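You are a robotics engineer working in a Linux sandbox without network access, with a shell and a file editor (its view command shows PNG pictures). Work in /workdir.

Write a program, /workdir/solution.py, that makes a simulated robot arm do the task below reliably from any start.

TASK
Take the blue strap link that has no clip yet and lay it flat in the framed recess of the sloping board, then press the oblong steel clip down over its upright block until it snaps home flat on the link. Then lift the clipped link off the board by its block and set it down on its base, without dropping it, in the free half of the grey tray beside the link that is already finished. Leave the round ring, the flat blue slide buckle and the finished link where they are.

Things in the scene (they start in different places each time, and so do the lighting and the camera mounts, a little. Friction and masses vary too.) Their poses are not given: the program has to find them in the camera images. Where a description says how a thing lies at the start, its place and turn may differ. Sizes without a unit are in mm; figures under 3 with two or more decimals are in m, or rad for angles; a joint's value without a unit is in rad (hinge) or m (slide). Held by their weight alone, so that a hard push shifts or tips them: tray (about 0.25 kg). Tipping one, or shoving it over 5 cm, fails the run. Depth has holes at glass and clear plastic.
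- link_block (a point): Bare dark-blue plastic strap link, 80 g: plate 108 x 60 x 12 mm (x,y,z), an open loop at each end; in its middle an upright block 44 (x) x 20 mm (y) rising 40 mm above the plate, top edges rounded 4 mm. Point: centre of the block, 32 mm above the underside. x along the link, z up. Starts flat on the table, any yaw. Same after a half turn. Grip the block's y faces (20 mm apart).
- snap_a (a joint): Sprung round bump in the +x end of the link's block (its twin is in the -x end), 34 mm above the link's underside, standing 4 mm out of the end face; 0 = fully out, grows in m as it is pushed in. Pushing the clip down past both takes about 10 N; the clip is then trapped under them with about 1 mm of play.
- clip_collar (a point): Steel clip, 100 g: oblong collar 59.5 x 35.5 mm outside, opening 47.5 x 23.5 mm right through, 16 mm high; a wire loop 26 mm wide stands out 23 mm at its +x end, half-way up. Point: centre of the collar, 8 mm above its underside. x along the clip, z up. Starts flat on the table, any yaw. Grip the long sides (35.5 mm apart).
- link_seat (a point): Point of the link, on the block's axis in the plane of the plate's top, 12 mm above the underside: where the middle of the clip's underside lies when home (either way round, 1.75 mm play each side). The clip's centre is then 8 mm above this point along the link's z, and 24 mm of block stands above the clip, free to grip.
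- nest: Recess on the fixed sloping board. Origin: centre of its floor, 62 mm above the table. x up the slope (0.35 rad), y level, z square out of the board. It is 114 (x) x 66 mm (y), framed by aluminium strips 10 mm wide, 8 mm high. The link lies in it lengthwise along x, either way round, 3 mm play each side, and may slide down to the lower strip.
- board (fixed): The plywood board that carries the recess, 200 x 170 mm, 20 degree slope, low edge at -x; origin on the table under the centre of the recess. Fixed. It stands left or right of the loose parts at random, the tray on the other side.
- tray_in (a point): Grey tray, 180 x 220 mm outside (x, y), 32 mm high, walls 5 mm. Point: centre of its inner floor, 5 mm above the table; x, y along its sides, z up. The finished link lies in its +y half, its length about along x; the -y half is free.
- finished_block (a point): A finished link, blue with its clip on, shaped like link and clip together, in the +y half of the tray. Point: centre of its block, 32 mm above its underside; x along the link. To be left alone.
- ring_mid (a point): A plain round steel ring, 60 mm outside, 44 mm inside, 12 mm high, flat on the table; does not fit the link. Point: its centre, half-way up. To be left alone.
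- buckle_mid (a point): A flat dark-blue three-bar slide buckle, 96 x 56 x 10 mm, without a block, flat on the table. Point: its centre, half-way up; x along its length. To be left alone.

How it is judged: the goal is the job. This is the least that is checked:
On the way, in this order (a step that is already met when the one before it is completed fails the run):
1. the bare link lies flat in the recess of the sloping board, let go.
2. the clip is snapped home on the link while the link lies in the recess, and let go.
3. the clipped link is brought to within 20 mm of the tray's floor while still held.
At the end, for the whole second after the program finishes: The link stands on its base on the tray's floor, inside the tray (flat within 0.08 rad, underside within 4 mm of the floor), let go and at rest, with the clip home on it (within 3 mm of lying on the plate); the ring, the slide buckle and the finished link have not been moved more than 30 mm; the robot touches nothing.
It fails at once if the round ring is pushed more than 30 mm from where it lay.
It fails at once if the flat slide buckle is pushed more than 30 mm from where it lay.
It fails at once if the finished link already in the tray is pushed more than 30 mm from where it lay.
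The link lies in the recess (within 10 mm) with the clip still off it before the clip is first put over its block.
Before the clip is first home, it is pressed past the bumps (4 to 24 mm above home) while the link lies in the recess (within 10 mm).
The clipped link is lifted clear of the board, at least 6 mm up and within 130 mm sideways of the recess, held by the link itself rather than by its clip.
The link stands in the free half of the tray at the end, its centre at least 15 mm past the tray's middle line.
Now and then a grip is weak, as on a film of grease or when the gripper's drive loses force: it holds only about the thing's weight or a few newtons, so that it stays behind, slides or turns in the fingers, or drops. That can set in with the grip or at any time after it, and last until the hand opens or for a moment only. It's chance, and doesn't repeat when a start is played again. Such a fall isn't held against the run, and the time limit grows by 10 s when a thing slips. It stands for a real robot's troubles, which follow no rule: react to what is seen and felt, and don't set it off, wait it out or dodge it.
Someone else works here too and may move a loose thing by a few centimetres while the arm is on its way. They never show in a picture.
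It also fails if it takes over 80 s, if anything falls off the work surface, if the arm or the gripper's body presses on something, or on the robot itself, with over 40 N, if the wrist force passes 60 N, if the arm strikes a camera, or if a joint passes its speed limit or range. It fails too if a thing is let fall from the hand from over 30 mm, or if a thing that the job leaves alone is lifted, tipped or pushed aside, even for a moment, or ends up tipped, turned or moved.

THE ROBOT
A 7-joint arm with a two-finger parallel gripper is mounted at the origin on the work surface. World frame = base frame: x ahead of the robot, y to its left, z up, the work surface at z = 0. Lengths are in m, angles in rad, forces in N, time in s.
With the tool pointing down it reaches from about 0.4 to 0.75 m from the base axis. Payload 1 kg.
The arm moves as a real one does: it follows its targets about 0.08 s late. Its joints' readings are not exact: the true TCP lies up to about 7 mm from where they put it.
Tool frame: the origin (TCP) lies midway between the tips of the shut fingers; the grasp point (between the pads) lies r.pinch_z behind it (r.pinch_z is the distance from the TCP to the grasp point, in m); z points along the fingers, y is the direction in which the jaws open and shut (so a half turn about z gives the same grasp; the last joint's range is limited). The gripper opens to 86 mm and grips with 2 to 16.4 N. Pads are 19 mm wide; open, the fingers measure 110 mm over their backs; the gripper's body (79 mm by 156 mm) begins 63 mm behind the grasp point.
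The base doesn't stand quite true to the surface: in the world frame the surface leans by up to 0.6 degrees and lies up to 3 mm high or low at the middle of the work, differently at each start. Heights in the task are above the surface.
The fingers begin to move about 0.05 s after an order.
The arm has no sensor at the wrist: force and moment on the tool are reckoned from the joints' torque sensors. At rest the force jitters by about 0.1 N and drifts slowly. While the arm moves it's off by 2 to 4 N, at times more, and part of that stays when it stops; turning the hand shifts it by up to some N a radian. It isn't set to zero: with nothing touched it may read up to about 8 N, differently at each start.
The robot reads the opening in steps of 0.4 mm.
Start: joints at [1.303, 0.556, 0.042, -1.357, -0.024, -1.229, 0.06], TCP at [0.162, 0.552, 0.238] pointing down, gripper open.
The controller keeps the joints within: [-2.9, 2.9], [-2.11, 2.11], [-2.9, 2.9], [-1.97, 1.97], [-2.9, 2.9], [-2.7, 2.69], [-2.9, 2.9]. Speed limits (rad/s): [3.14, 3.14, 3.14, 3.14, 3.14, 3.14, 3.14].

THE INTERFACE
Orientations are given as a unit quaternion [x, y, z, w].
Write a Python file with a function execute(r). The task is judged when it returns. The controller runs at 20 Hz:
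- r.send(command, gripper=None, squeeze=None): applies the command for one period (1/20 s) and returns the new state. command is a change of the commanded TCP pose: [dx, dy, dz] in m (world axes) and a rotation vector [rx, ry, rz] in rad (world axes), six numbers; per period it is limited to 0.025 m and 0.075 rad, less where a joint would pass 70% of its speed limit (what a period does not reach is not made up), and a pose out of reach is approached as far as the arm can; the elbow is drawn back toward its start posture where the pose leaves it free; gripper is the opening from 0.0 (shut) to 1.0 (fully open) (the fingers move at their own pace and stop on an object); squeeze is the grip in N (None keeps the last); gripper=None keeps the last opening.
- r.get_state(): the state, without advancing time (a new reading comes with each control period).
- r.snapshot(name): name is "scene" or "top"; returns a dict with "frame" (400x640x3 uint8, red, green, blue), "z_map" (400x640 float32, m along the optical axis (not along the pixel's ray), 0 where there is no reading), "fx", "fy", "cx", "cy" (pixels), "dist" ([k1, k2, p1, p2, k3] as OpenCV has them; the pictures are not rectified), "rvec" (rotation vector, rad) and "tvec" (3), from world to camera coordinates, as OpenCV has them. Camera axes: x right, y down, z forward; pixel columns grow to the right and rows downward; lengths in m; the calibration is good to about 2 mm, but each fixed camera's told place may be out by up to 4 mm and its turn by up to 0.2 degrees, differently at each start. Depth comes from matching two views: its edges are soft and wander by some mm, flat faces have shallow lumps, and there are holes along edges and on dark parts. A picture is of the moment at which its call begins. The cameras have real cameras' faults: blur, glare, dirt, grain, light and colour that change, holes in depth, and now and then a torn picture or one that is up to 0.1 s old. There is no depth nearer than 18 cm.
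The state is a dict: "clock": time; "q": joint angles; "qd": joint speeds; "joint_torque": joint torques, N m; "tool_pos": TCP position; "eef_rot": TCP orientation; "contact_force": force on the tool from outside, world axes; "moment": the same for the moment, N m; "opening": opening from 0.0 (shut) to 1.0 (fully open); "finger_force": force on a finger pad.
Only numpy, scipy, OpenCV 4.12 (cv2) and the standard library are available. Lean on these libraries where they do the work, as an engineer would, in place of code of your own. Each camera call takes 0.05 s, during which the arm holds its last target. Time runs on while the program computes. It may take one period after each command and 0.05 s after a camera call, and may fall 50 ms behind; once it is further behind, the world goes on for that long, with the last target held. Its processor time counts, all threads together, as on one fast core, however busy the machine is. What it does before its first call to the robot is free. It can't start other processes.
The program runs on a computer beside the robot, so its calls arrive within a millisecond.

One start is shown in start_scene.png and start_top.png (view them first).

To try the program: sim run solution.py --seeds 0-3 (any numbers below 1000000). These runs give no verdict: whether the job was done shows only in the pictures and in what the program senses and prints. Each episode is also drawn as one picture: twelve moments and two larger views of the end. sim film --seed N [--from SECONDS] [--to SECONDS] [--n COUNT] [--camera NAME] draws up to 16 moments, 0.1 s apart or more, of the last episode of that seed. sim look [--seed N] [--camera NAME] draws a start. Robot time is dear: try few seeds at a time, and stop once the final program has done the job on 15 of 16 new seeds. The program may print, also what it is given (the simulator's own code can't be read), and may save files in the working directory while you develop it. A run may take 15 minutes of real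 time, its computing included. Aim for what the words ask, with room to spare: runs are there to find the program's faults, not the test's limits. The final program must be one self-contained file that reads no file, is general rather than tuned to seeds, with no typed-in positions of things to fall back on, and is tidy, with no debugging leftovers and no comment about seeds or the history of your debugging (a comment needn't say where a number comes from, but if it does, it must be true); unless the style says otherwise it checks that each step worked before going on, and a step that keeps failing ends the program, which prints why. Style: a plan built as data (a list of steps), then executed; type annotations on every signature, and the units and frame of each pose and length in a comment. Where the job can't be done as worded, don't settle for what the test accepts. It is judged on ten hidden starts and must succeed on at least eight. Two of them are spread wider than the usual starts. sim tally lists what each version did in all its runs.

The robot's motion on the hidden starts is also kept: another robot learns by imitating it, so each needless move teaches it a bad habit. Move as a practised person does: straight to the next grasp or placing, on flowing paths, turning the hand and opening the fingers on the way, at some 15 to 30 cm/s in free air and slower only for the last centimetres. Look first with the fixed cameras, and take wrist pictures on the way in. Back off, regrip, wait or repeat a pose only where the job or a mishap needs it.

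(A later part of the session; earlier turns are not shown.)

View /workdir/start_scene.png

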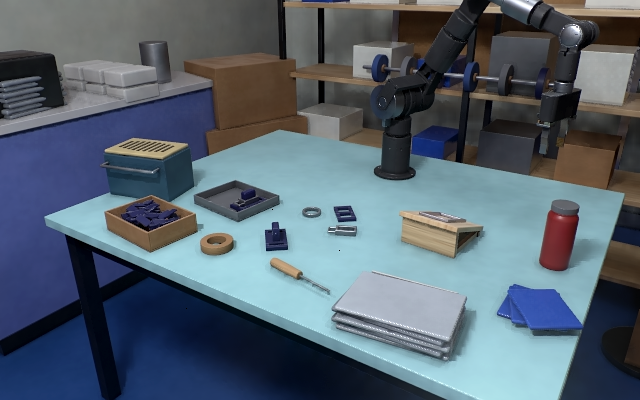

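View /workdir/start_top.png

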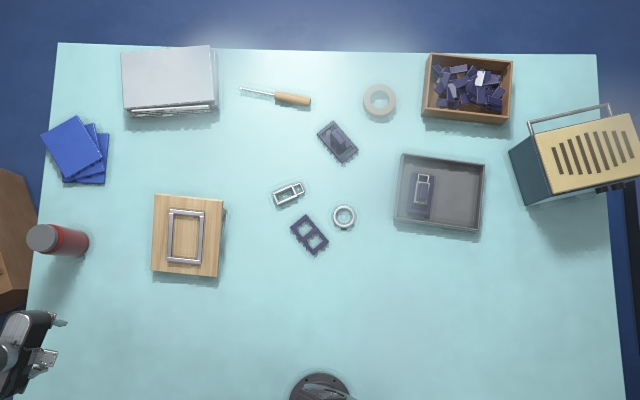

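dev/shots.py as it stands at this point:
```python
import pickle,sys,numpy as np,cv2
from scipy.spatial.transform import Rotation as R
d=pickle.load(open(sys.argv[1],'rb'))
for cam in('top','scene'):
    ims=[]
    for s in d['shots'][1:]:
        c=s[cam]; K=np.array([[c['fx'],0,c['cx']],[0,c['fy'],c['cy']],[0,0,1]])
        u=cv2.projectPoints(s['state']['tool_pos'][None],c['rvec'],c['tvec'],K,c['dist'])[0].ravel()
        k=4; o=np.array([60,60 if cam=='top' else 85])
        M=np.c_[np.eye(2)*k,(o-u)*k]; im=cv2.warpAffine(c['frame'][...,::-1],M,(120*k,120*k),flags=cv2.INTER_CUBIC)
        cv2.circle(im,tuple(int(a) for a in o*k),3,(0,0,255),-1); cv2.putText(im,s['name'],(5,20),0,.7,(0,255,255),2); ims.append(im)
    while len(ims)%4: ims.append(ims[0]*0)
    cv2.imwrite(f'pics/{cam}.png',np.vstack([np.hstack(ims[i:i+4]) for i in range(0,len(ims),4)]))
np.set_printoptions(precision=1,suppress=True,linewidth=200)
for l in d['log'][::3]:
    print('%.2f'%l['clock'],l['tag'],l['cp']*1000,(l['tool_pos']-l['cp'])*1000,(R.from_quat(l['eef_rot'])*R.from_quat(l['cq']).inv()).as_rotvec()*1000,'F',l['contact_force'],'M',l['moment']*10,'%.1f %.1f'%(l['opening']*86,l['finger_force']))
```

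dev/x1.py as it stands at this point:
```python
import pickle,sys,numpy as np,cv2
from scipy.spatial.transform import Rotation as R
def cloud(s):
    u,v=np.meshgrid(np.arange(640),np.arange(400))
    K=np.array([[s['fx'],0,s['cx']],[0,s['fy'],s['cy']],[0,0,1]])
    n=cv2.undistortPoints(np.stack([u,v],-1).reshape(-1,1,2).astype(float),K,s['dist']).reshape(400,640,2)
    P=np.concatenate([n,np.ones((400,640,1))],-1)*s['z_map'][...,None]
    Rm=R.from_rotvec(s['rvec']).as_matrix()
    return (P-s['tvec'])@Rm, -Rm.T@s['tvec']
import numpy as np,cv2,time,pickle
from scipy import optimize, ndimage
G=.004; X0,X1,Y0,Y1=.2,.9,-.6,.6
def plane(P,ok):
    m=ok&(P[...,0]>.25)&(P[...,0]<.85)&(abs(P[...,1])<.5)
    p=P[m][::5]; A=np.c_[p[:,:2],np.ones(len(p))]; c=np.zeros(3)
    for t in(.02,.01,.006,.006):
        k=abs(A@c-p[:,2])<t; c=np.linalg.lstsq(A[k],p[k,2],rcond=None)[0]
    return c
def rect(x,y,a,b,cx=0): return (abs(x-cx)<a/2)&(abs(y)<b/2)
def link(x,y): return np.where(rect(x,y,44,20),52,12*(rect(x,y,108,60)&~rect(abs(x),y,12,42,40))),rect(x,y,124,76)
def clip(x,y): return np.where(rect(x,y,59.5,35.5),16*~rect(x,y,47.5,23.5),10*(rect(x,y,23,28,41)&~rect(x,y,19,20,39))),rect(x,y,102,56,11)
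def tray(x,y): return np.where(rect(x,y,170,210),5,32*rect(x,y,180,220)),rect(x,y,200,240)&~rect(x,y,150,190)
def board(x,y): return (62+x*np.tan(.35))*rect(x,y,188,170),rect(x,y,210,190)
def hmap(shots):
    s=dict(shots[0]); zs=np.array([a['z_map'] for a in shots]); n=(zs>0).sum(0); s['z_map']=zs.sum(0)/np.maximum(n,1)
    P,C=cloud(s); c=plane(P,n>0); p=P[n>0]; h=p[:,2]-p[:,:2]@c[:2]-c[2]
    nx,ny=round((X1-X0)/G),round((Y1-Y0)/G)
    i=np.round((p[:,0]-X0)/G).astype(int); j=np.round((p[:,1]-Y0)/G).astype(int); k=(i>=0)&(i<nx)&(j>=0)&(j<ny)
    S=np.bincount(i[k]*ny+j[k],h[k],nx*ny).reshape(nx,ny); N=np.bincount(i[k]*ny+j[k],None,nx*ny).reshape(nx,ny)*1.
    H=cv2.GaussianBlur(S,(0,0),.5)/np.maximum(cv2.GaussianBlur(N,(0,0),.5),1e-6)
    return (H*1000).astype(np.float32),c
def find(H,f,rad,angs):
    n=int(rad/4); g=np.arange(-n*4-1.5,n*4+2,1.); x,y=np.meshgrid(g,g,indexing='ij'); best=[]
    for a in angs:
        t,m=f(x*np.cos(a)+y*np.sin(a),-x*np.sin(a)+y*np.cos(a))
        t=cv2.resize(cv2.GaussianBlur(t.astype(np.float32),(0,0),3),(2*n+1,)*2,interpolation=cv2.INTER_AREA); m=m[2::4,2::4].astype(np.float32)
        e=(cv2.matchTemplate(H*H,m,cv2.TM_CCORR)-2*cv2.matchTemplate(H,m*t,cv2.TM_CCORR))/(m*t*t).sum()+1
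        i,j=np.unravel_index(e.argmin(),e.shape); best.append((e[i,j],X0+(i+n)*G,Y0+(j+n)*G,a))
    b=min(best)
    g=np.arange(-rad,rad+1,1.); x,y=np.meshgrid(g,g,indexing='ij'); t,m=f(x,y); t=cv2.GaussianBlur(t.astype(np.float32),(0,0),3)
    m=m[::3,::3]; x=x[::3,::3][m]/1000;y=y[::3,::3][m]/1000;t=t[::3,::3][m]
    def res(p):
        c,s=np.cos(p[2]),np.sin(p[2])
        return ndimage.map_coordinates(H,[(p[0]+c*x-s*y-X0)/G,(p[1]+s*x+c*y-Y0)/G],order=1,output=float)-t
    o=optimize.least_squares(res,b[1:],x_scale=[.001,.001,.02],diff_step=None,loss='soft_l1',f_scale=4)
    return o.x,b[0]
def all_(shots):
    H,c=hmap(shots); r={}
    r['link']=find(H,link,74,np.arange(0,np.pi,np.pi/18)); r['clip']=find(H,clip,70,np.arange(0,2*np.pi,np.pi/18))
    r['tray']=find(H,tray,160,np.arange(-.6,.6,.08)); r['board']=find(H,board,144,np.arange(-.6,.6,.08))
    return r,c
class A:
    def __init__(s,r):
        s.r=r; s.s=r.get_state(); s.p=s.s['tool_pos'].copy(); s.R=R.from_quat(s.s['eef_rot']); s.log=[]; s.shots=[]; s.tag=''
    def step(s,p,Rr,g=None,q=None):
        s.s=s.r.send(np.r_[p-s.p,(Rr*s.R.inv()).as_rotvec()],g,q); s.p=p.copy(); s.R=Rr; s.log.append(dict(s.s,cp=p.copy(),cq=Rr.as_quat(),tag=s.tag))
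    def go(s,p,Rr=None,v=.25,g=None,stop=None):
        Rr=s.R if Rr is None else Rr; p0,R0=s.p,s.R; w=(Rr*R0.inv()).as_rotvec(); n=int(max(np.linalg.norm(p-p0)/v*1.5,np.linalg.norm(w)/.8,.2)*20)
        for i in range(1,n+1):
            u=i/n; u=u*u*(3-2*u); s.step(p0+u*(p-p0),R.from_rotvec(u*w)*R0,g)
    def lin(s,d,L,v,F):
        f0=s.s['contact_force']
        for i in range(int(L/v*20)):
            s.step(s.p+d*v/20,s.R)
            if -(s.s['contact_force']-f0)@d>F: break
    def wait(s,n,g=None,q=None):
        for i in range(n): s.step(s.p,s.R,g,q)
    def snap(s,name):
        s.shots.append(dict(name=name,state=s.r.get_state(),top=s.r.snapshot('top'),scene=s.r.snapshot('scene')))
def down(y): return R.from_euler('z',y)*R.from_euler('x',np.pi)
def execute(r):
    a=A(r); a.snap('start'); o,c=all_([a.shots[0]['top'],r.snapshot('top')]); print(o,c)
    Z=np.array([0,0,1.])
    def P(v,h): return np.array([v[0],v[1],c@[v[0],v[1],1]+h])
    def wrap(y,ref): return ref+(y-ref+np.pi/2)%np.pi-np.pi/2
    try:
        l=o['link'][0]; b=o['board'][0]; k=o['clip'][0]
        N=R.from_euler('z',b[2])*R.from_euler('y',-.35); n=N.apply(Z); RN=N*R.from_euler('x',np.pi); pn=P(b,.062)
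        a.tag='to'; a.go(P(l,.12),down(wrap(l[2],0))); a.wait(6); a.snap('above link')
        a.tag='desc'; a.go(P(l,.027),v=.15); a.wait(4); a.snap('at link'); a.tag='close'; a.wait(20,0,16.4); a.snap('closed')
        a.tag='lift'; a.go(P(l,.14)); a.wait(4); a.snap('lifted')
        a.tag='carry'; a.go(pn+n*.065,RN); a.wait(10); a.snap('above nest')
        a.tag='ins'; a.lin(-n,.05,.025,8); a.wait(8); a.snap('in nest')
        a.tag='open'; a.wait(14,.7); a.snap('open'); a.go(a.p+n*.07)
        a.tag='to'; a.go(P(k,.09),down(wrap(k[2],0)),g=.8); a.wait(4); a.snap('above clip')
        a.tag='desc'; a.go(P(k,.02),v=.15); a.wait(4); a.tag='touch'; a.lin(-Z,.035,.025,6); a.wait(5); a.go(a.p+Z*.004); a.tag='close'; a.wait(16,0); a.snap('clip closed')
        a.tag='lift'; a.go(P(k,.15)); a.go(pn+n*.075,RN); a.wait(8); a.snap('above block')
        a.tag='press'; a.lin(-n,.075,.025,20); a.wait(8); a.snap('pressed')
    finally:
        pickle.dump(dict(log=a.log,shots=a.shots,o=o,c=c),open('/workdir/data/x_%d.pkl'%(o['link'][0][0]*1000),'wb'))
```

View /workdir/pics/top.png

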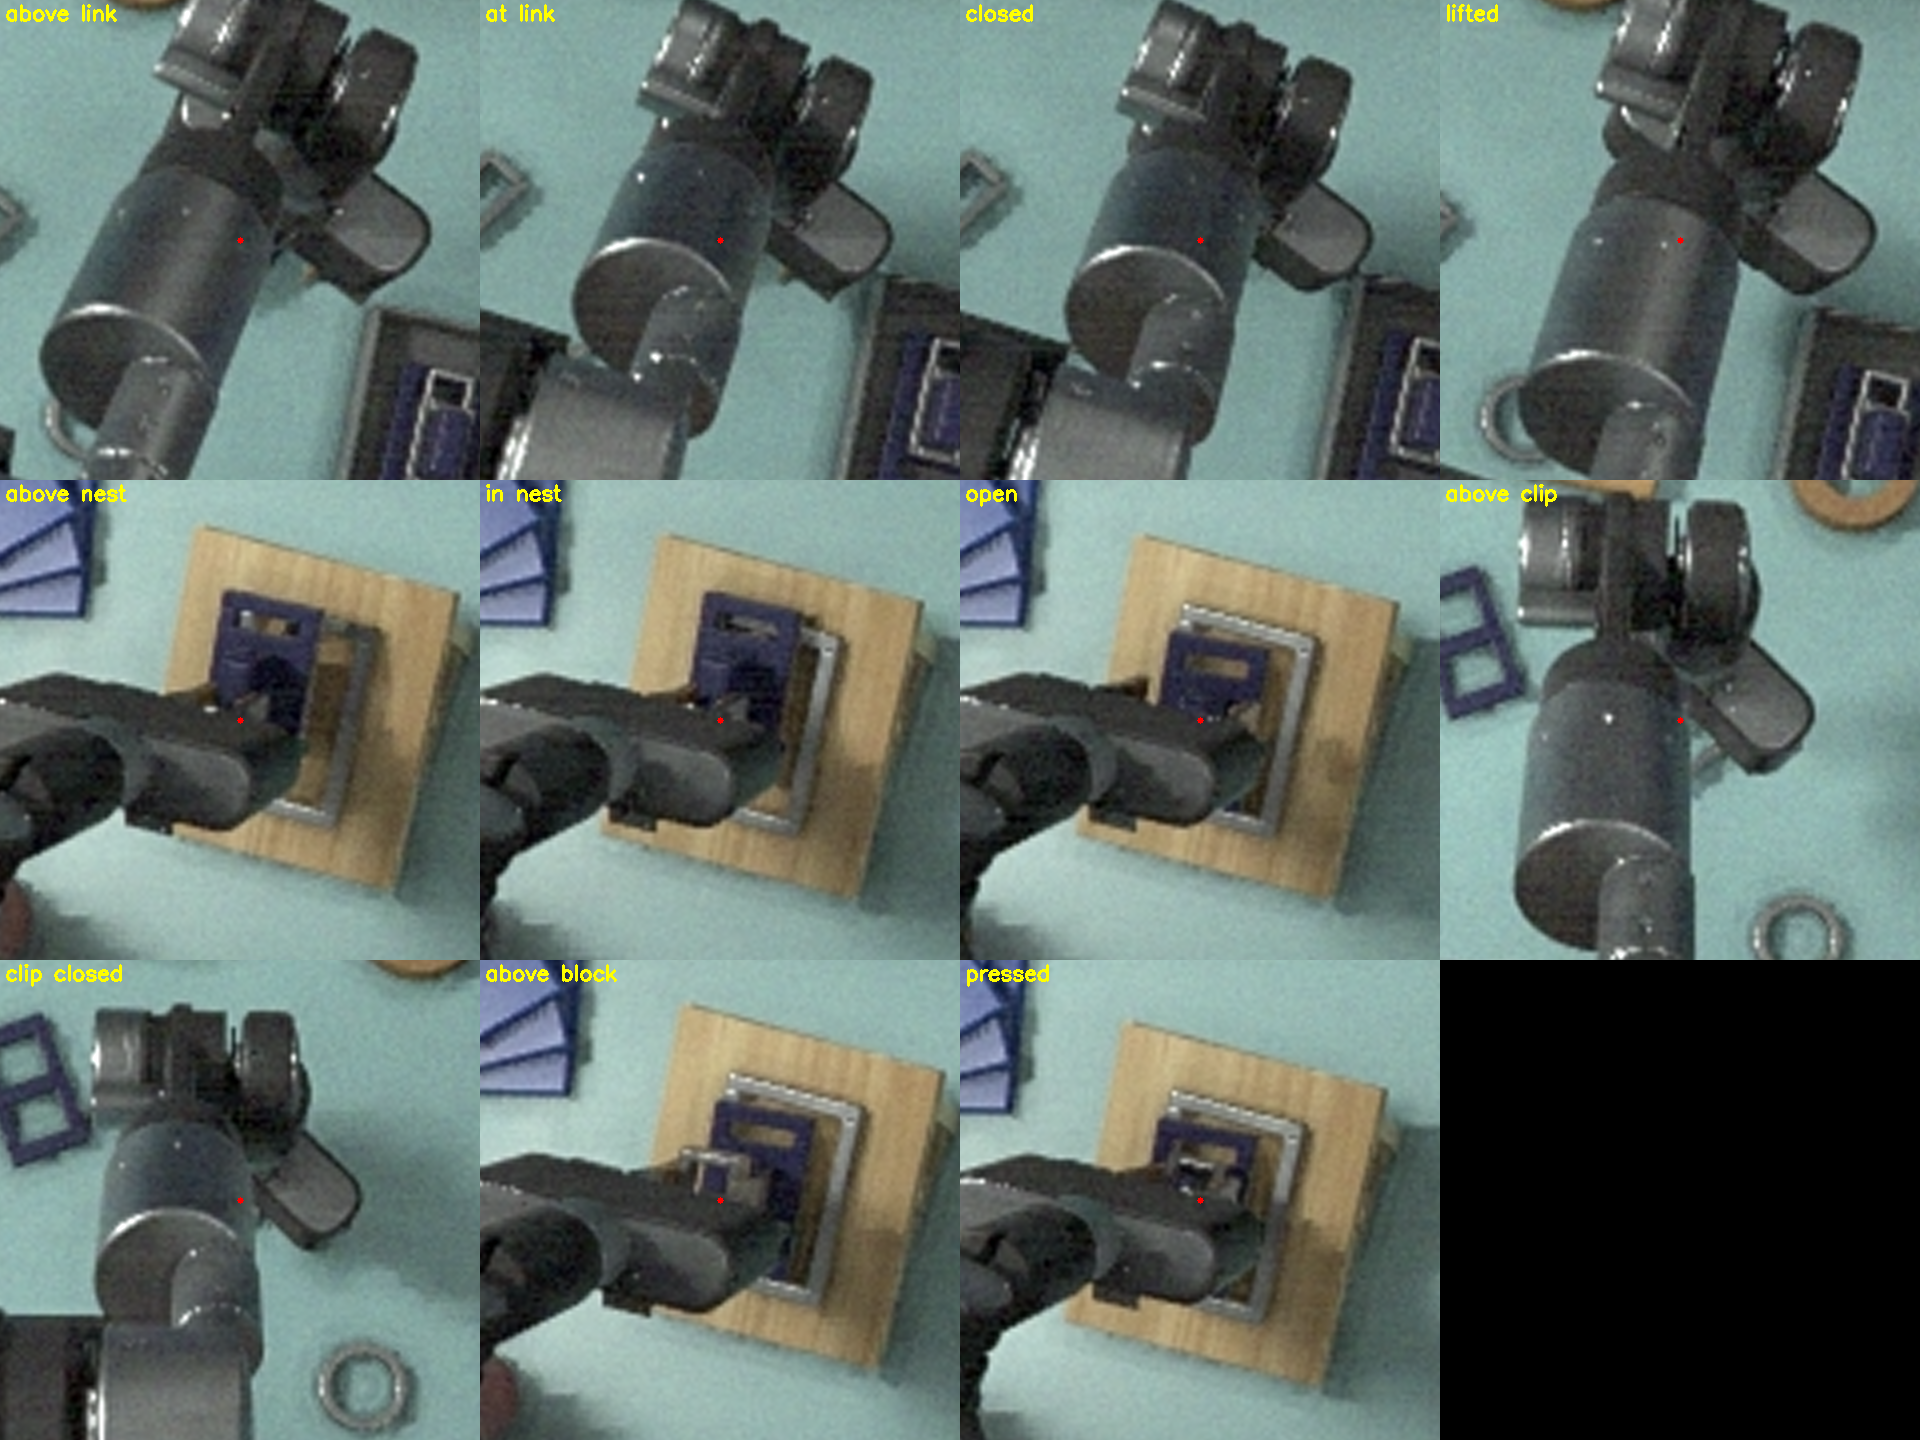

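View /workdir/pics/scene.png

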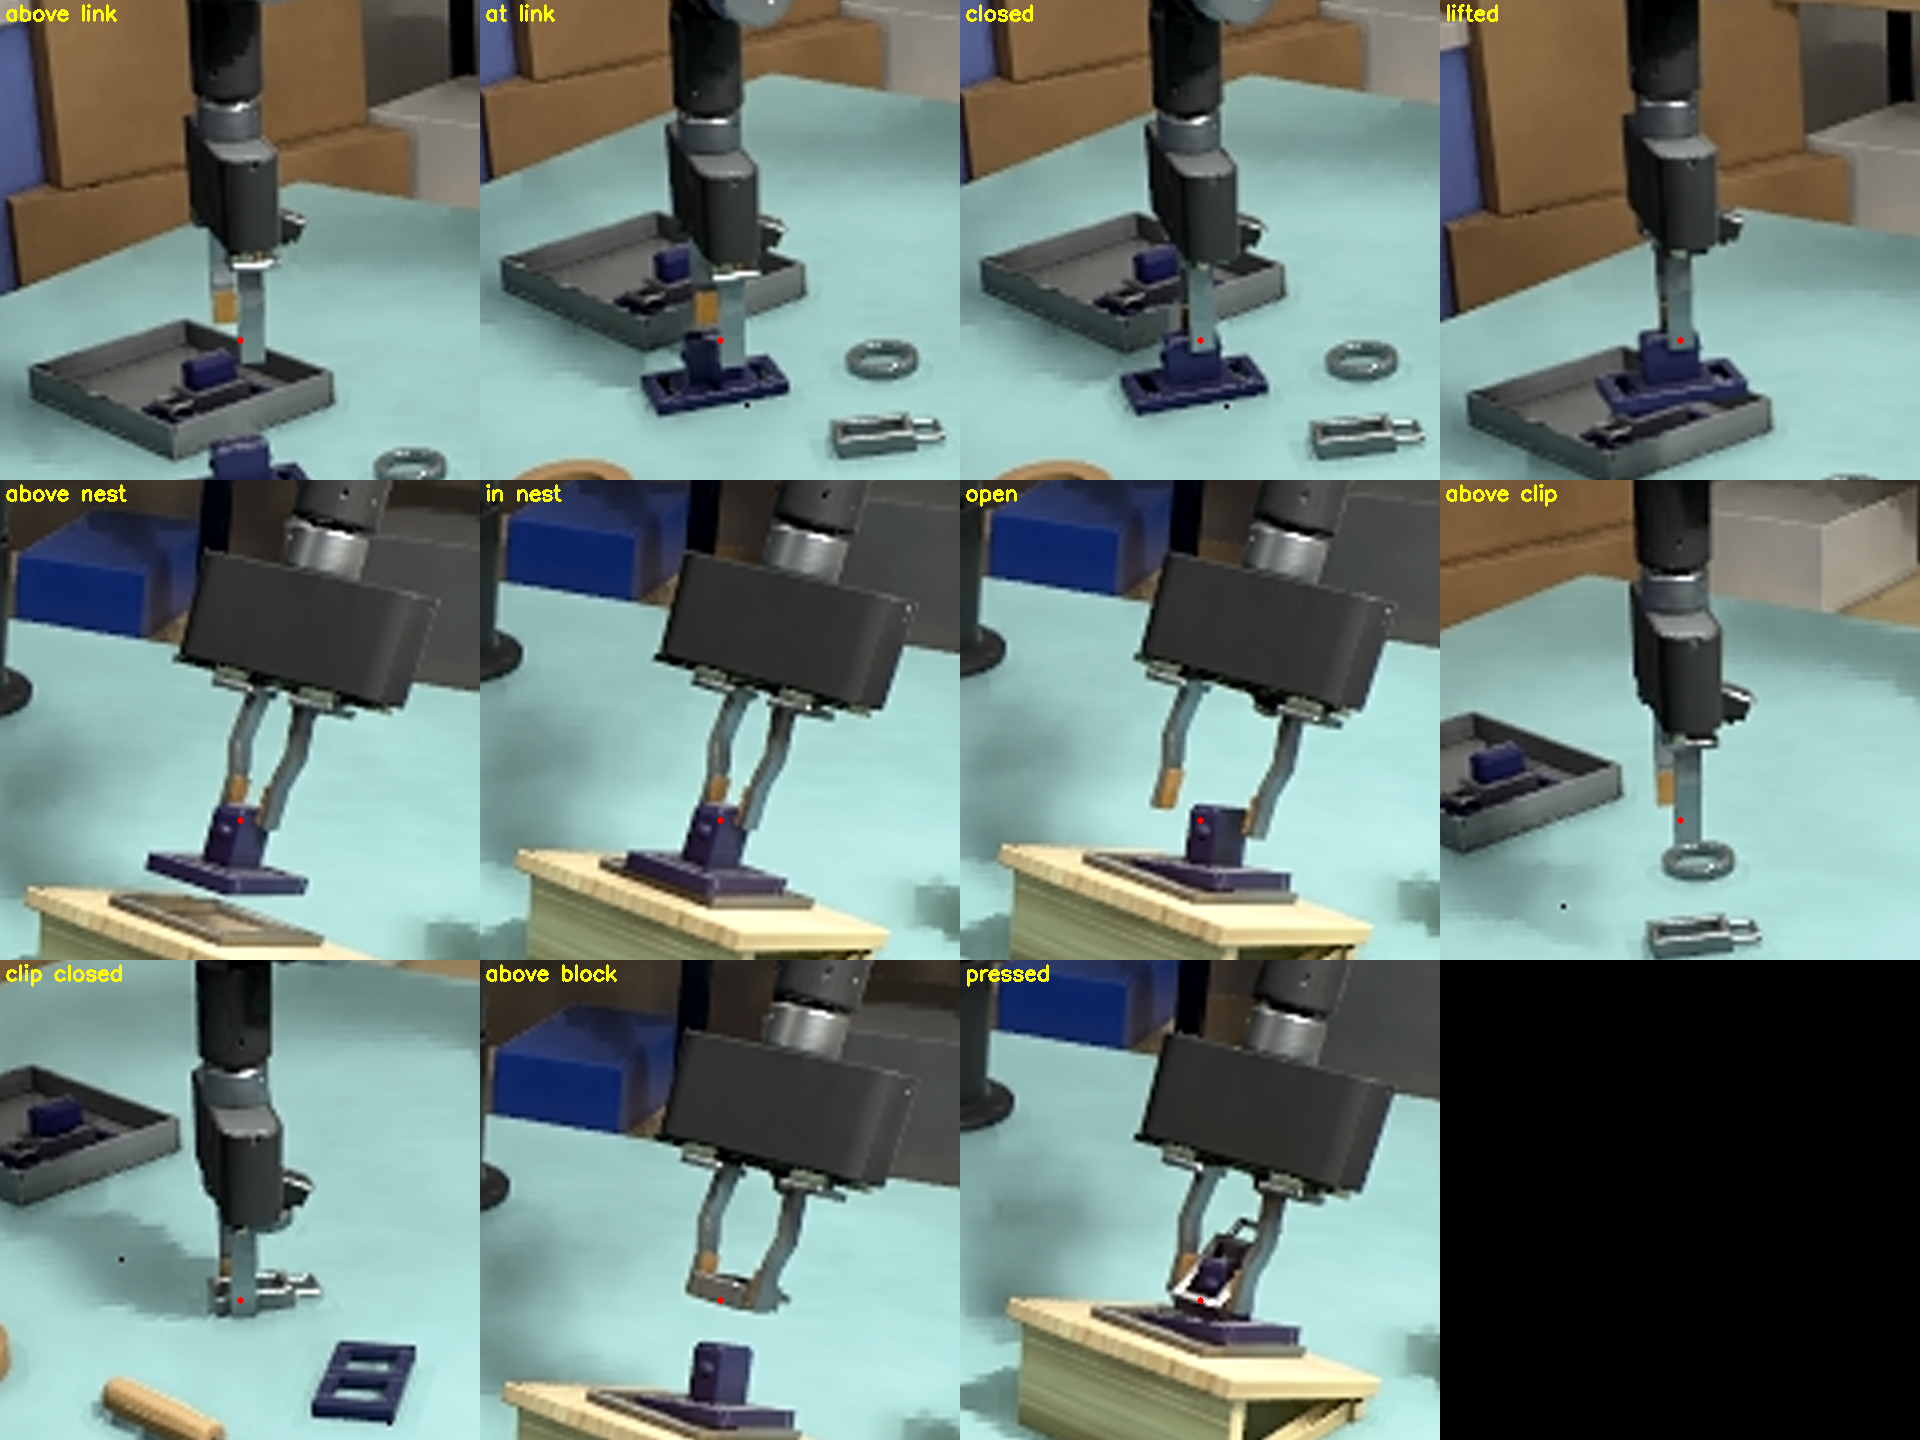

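```bash
cd /workdir; python3 - <<'E'
s=open('dev/x1.py').read()
s=s.replace("""        s.s=s.r.send(np.r_[p-s.p,(Rr*s.R.inv()).as_rotvec()],g,q); s.p""","""        if not hasattr(s,'h'): s.h=[(s.p,s.R)]*3
        pd=.55*s.h[-2][0]+.45*s.h[-3][0]; Rd=R.concatenate([s.h[-2][1],s.h[-3][1]]).mean([.55,.45])
        e=np.r_[pd-s.s['tool_pos'],(Rd*R.from_quat(s.s['eef_rot']).inv()).as_rotvec()]*.15*(s.tag!='ins')
        s.h.append((p.copy(),Rr))
        s.s=s.r.send(np.r_[p-s.p,(Rr*s.R.inv()).as_rotvec()]+e,g,q); s.p""")
i=s.index("        a.tag='to'; a.go(P(l,.12)"); j=s.index("    finally")
s=s[:i]+"""        a.tag='to'; a.go(P([.55,.0],.075),down(1.9),g=.24)
        for y in (1.9,1.4,.9,.4,-.1,-.6,-1.15):
            a.go(a.p,down(y),g=.24 if y>.3 else .65); a.wait(6); a.snap('yaw%.1f'%y); a.snap('b')
        a.go(pn+n*.065,RN,g=.24); a.wait(10); a.snap('above nest')
        a.tag='slow'; a.lin(-n,.03,.025,8); a.wait(8); a.snap('in nest')
"""+s[j:]
open('dev/x2.py','w').write(s)
E
sim run dev/x2.py --seeds 7-7; python3 dev/shots.py data/x_629.pkl | cut -c1-90 | awk 'NR%2==0'
```

View /workdir/pics/top.png

View /workdir/pics/scene.png

```text
seed 7: ran (17.63 s, 0.08 s of it while the program computed)
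  peaks (forces smoothed over 0.04 s; joint_speed as a share of its limit): {'wrist_N': 1.19, 'joint_speed': 0.36}
  printed:
    {'link': (array([0.62962769, 0.09384862, 0.75831689]), np.float32(0.052853227)), 'clip': (array([0.47314308, 0.1116241 , 5.43599448]), np.float32(0.2918524)), 'tray': (array([0.48752069, 0.37913858, 0.15714724]), np.float32(0.31926024)), 'board': (array([ 0.47095344, -0.37192816, -0.1982835 ]), np.float32(0.047976017))} [0.00689318 0.00848918 0.00024863]
seed 7 drawn, picture: /workdir/pics/film_14_7.png
1 run
0.43 to [162.6 547.5 230.6] [-2.4  4.5  1.7] [ 3.6 -0.7  0.3] F [ 0.8 -0.6  0.3] M [-1.1 -
0.73 to [175.6 529.1 225.5] [-1.8  4.7  5.4] [ 5.3 -4.2 -7.3] F [-0.3  1.1  1.5] M [1.5 1.
1.03 to [197.8 497.6 216.8] [-5.   7.7  3.9] [  2.   -1.1 -10.6] F [ 0.3 -0.   0.9] M [ 0.
1.33 to [227.6 455.5 205.1] [-7.3 10.6  3.7] [  0.9  -0.5 -12.3] F [0.2 0.1 1. ] M [ 0.2 -
1.63 to [263.2 405.3 191.2] [-8.7 12.6  4. ] [  0.5  -0.6 -13.9] F [-0.5 -0.4  0.3] M [-0.
1.93 to [302.7 349.5 175.8] [-9.5 13.9  4.2] [  0.2  -0.8 -15.3] F [ 0.1  0.7 -0.1] M [ 0.
2.23 to [344.4 290.5 159.5] [-9.8 14.5  5.3] [  1.5  -2.3 -16. ] F [-1.8 -0.7  0. ] M [-1.
2.53 to [386.6 230.9 143. ] [-9.4 14.7  6.2] [  2.   -4.6 -15.9] F [-0.9  0.2  0.5] M [0.1
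2.83 to [427.4 173.2 127. ] [-11.5   9.2   3.2] [ -5.7   2.2 -23.3] F [-0.1 -0.   1.6] M [
3.13 to [465.2 119.9 112.2] [-10.3  11.2   3. ] [ -2.7   1.8 -17.5] F [-0.7  0.2  0.2] M [
3.43 to [498.   73.4  99.4] [-7.9 10.3  2.7] [ -1.8  -0.3 -12.8] F [-1.2  0.3  0.1] M [0.2
3.73 to [524.3  36.3  89.1] [-5.8  8.   2.1] [-1.4 -0.8 -9.4] F [-1.4 -0.9 -0.4] M [-1.2  
4.03 to [542.1  11.1  82.1] [-3.   7.4 -0.6] [ 0.1  3.2 -0.3] F [-0.2  1.1 -0.2] M [ 1.   
4.33 to [549.8   0.2  79.1] [-0.6  2.9 -1. ] [0.1 2.3 1.7] F [-1.3 -0.3  0.5] M [-0.3  1.8
4.63 to [550.   0.  79.] [ 0.1  1.9 -0.8] [0.2 1.6 5.6] F [-0.5  0.8  1.2] M [ 1.1  1.1 -0
5.13 to [550.   0.  79.] [-0.2 -1.4 -0.2] [-0.5  0.7  6.1] F [-0.4  0.3  2.1] M [0.9 1.5 0
5.43 to [550.   0.  79.] [ 1.  -1.   1.7] [ 0.1 -4.  83.3] F [0.8 0.2 0.4] M [-0.1 -0.9 -0
5.73 to [550.   0.  79.] [0.2 0.2 0.1] [ 0.3 -0.5 13.4] F [ 1.2 -1.2  2. ] M [-0.6 -0.9 -0
6.23 to [550.   0.  79.] [ 0.5  1.4 -0.2] [-0.6  0.1 10.4] F [ 0.5 -0.4  1. ] M [-0.3 -0.4
6.53 to [550.   0.  79.] [-2.9  1.  -2.4] [ 2.2  7.1 88.5] F [ 1.2 -1.4  1.2] M [-1.2 -1.5
6.83 to [550.   0.  79.] [-0.8  0.7 -0.9] [ 0.5  2.3 14.7] F [ 1.1 -2.   0.3] M [-2.6 -1.2
7.33 to [550.   0.  79.] [ 1.  -0.7  0.5] [-1.7 -1.3  7.4] F [ 1.1 -2.   1. ] M [-1.8 -1.3
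7.63 to [550.   0.  79.] [ 3.4 -0.4  4.7] [  0.7 -12.1  86.3] F [ 2.2 -2.8  1.7] M [-2.8 -
7.93 to [550.   0.  79.] [0.7 0.3 0.9] [ 1.  -2.2 13.3] F [ 0.1 -2.9  0.3] M [-3.4 -0.2 -1
8.43 to [550.   0.  79.] [-0.8  0.2 -1.7] [-1.8  4.6  9.1] F [ 0.9 -4.6  0.7] M [-5.5 -1.2
8.73 to [550.   0.  79.] [-3.9 -0.5 -3.5] [ 2.5  8.6 85.4] F [ 0.8 -3.9  0.3] M [-4.5 -1.2
9.03 to [550.   0.  79.] [-1.   0.1 -1.3] [ 1.1  2.5 12.5] F [-0.3 -2.6  1.2] M [-3.1  0.1
9.53 to [550.   0.  79.] [2.2 0.6 1.9] [-0.7 -4.2  9.8] F [-1.4 -3.9  0.5] M [-4.8  1.7 -1
9.83 to [550.   0.  79.] [2.2 0.2 4.2] [ 1.6 -9.6 87. ] F [-0.5 -5.1  0.7] M [-6.1  0.7 -3
10.13 to [550.   0.  79.] [0.4 0.3 0.8] [ 1.3 -1.7 12.4] F [-1.5 -3.7  0.1] M [-4.7  1.9 -
10.63 to [550.   0.  79.] [-0.9  0.1 -3.5] [-2.4  6.4  8.8] F [-1.  -4.3  0.6] M [-4.7  1.
10.93 to [550.   0.  79.] [-2.3 -0.1 -0.6] [ 2.8  2.5 86.7] F [-0.9 -3.6  1.1] M [-4.2  0.
11.23 to [550.   0.  79.] [-0.6  0.2  0.4] [ 1.3 -0.1 28.6] F [-2.8 -4.6  0.4] M [-5.7  3.
11.53 to [550.   0.  79.] [ 0.9  0.9 -2.1] [-2.4  2.7  2.6] F [-0.7 -5.9  0.3] M [-6.9  1.
12.03 to [545.3 -17.1  81.1] [ 2.3  6.2 -0.4] [  3.4   4.  -16.8] F [-1.7 -4.6  0.1] M [-5
12.33 to [533.  -62.   86.5] [ 3.4 11.8 -1.1] [  7.5   9.  -31.9] F [-2.5 -3.6  1.1] M [-4
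12.63 to [ 515.7 -124.8   94.1] [ 4.2 15.5 -1.4] [  9.6  12.1 -41.2] F [-1.6 -3.7  1. ] M 
12.93 to [ 496.3 -195.7  102.7] [ 4.3 16.9 -1.7] [ 10.1  13.6 -44.7] F [-2.6 -4.   1.6] M 
13.23 to [ 477.2 -265.1  111. ] [ 3.7 15.7 -1.7] [  9.2  13.4 -42.5] F [-1.7 -3.7 -0.1] M 
13.53 to [ 461.3 -323.   118. ] [ 1.9 12.  -1.7] [  5.4  12.7 -32. ] F [-0.8 -4.7  1.5] M 
13.83 to [ 451.3 -359.7  122.4] [-0.4  7.4 -2. ] [  4.3   8.4 -19.2] F [-0.9 -4.   1.8] M 
14.13 to [ 449.1 -367.5  123.4] [2.5 0.6 2.9] [-1.9 -5.2 -0.8] F [-1.4 -5.2  0.2] M [-4.4 
14.43 to [ 449.1 -367.5  123.4] [ 3.3  2.  -1.3] [ 4.4 -2.   3. ] F [-1.1 -5.4  1. ] M [-4
14.83 slow [ 450.8 -367.9  118.7] [-0.4  1.1  0.4] [3.4 2.3 0.6] F [-1.5 -5.6  1.1] M [-4.
15.13 slow [ 453.3 -368.4  111.7] [-0.3 -0.1  1.4] [-0.2 -0.2 -0.4] F [-0.6 -4.8  1.1] M [
15.43 slow [ 455.8 -368.9  104.6] [-0.5 -0.   1.7] [-0.3 -0.3 -0.3] F [-1.7 -4.7  1. ] M [
15.73 slow [ 458.3 -369.4   97.6] [-0.6  0.   1.7] [-0.2 -0.2 -0.1] F [-1.8 -5.4  1.5] M [
16.03 slow [ 459.2 -369.6   95.2] [-0.  -0.1  0.2] [-0.4 -0.2 -0.1] F [-1.5 -3.7  1.9] M [
```

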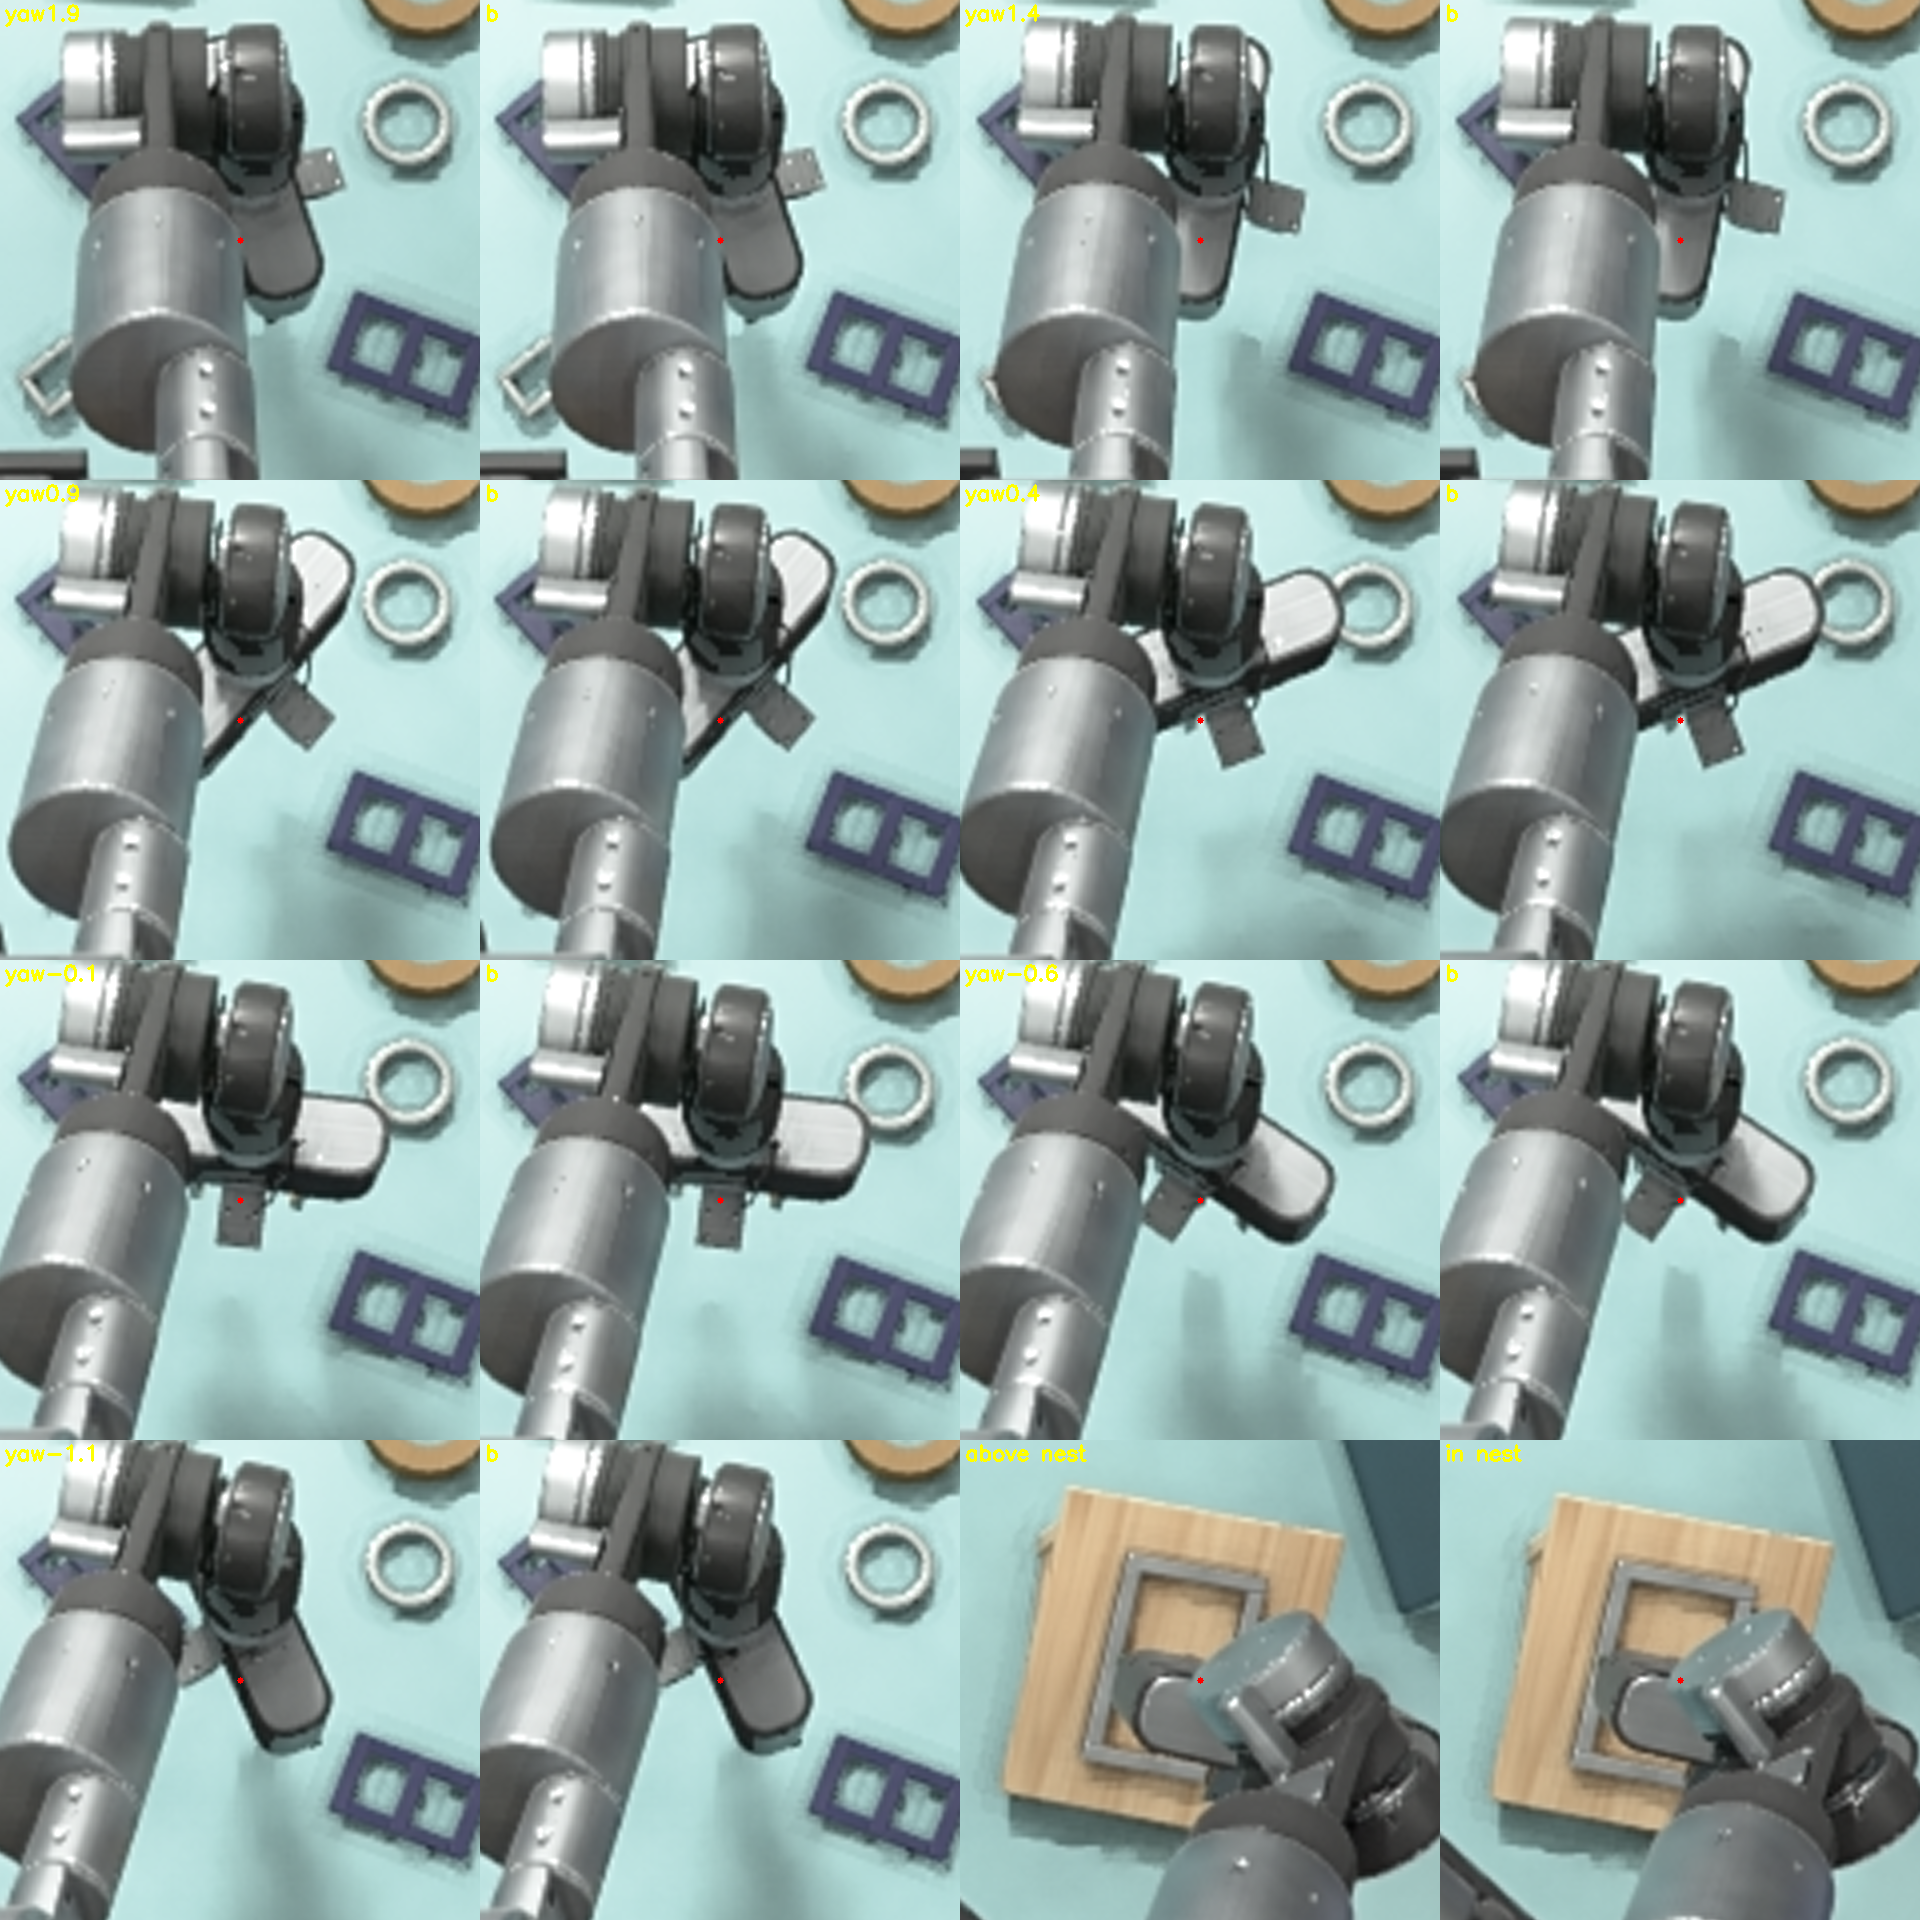

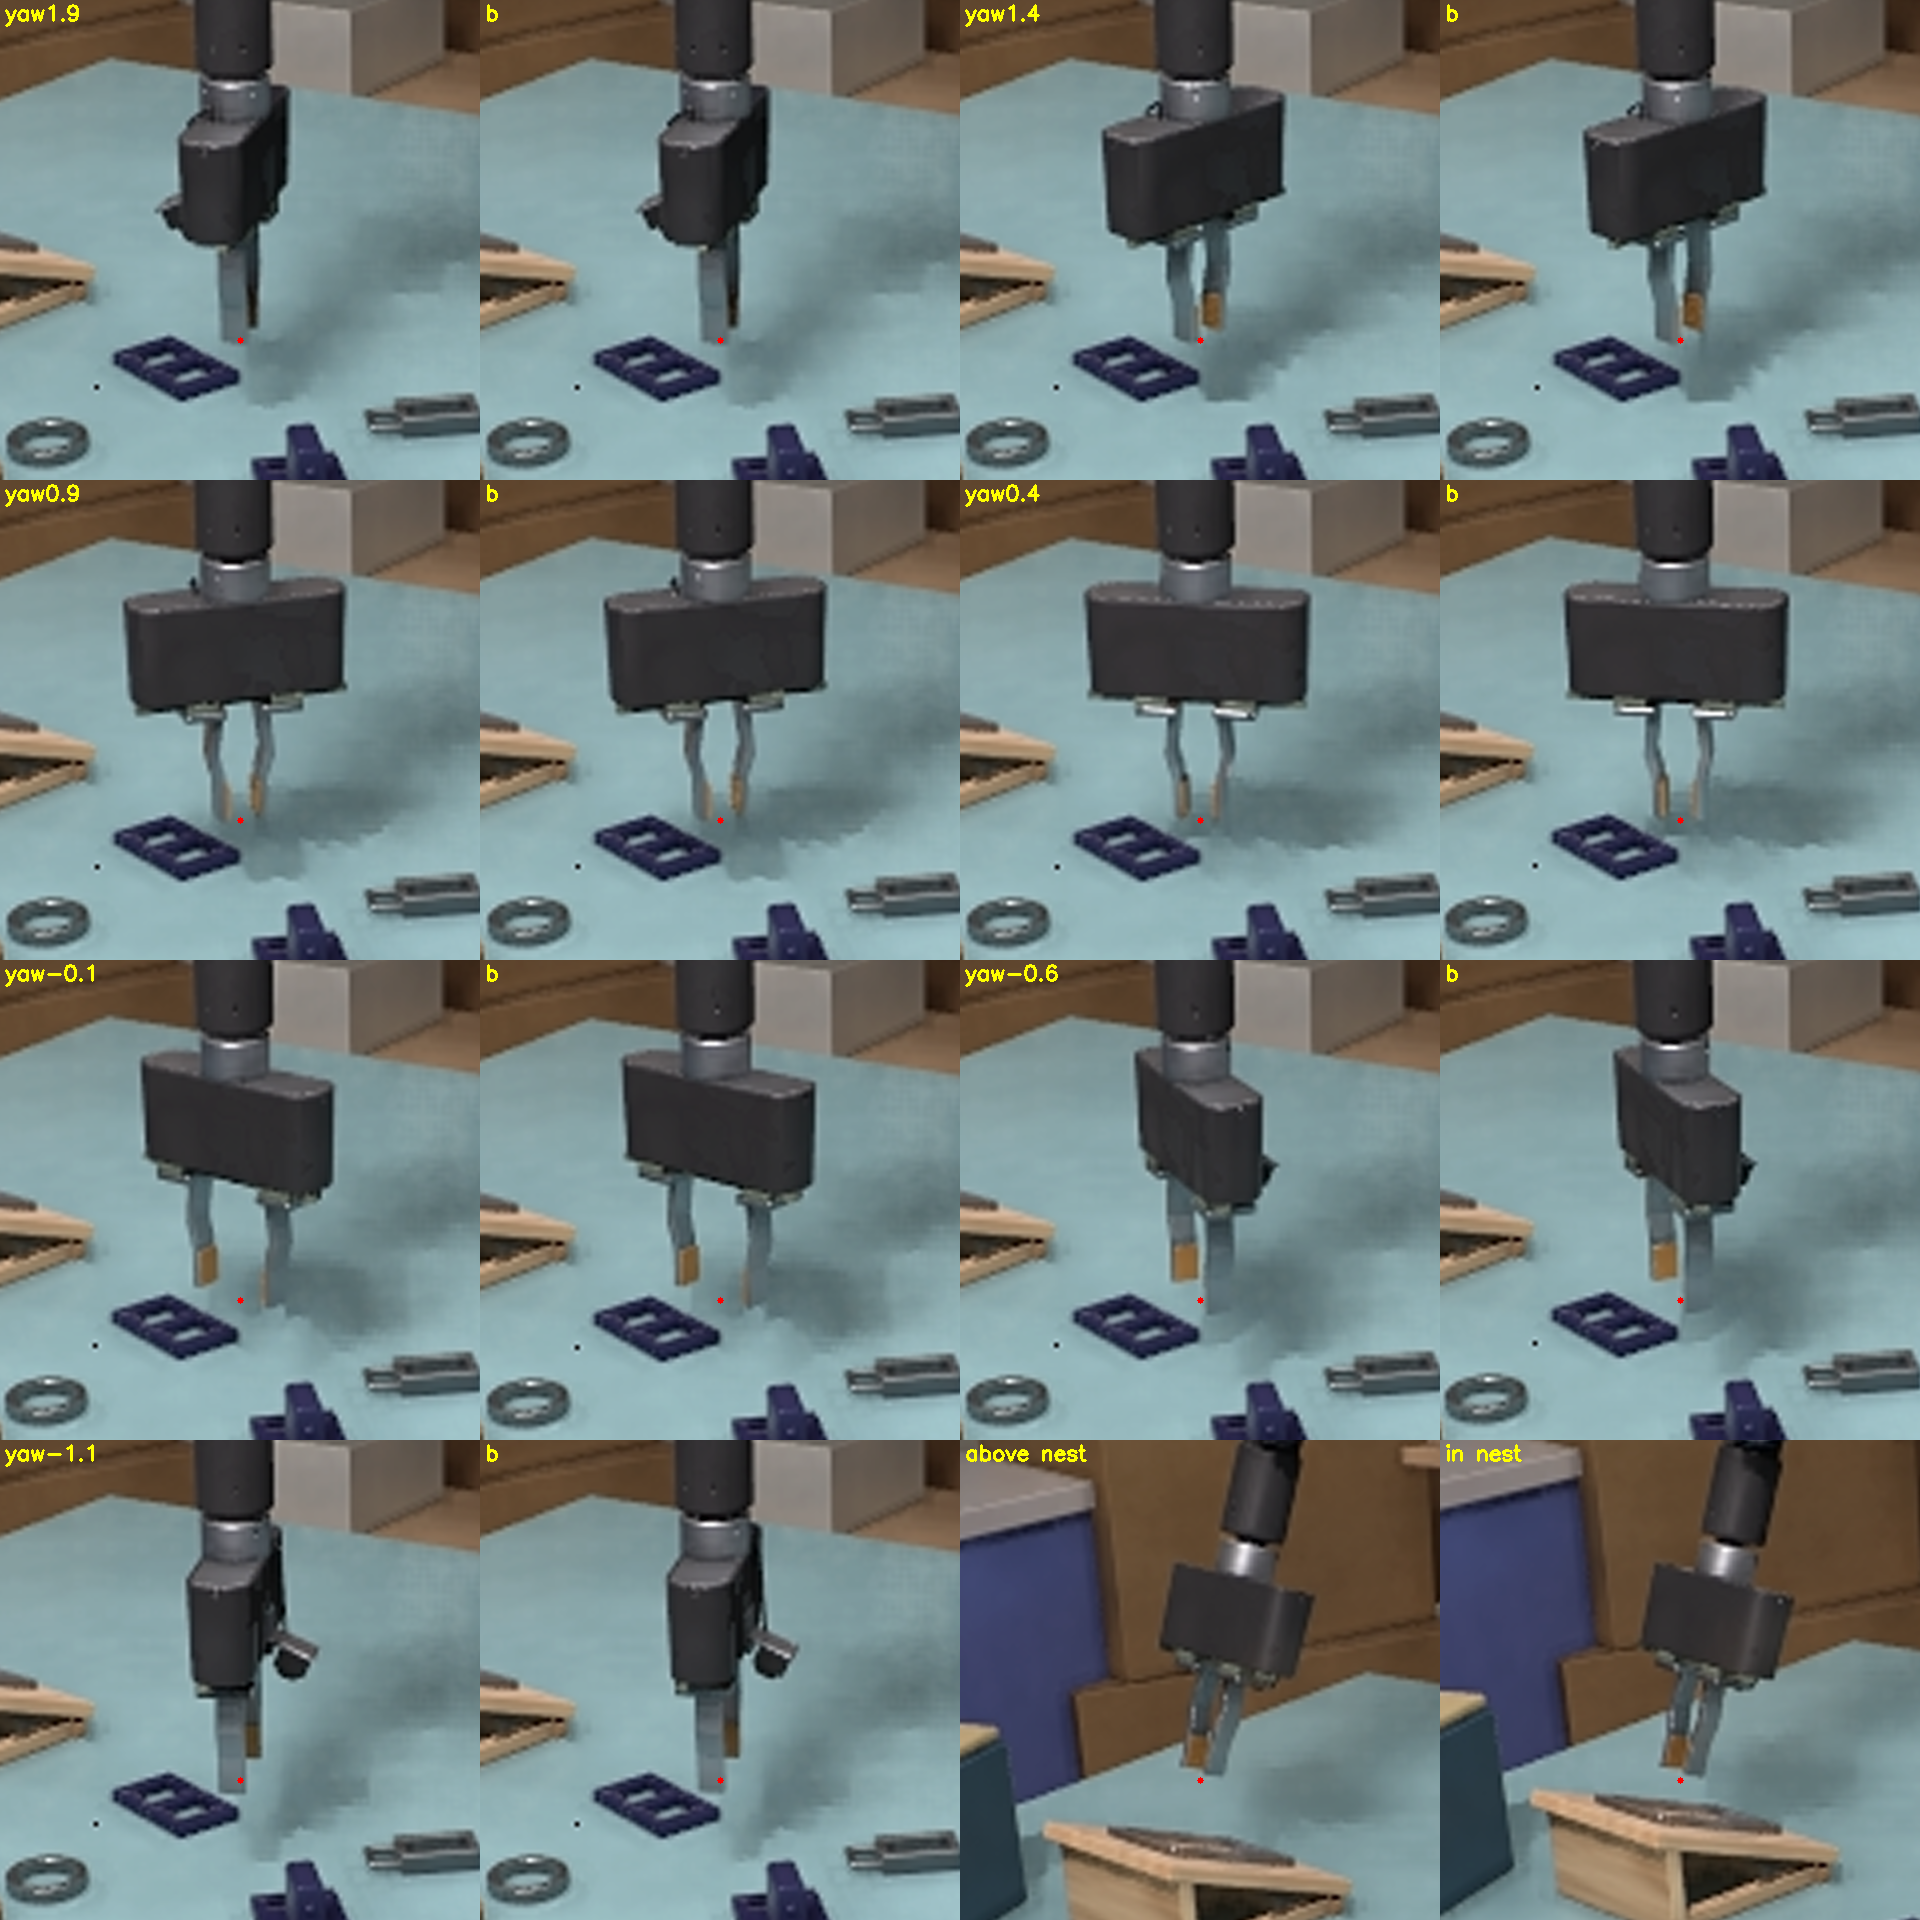

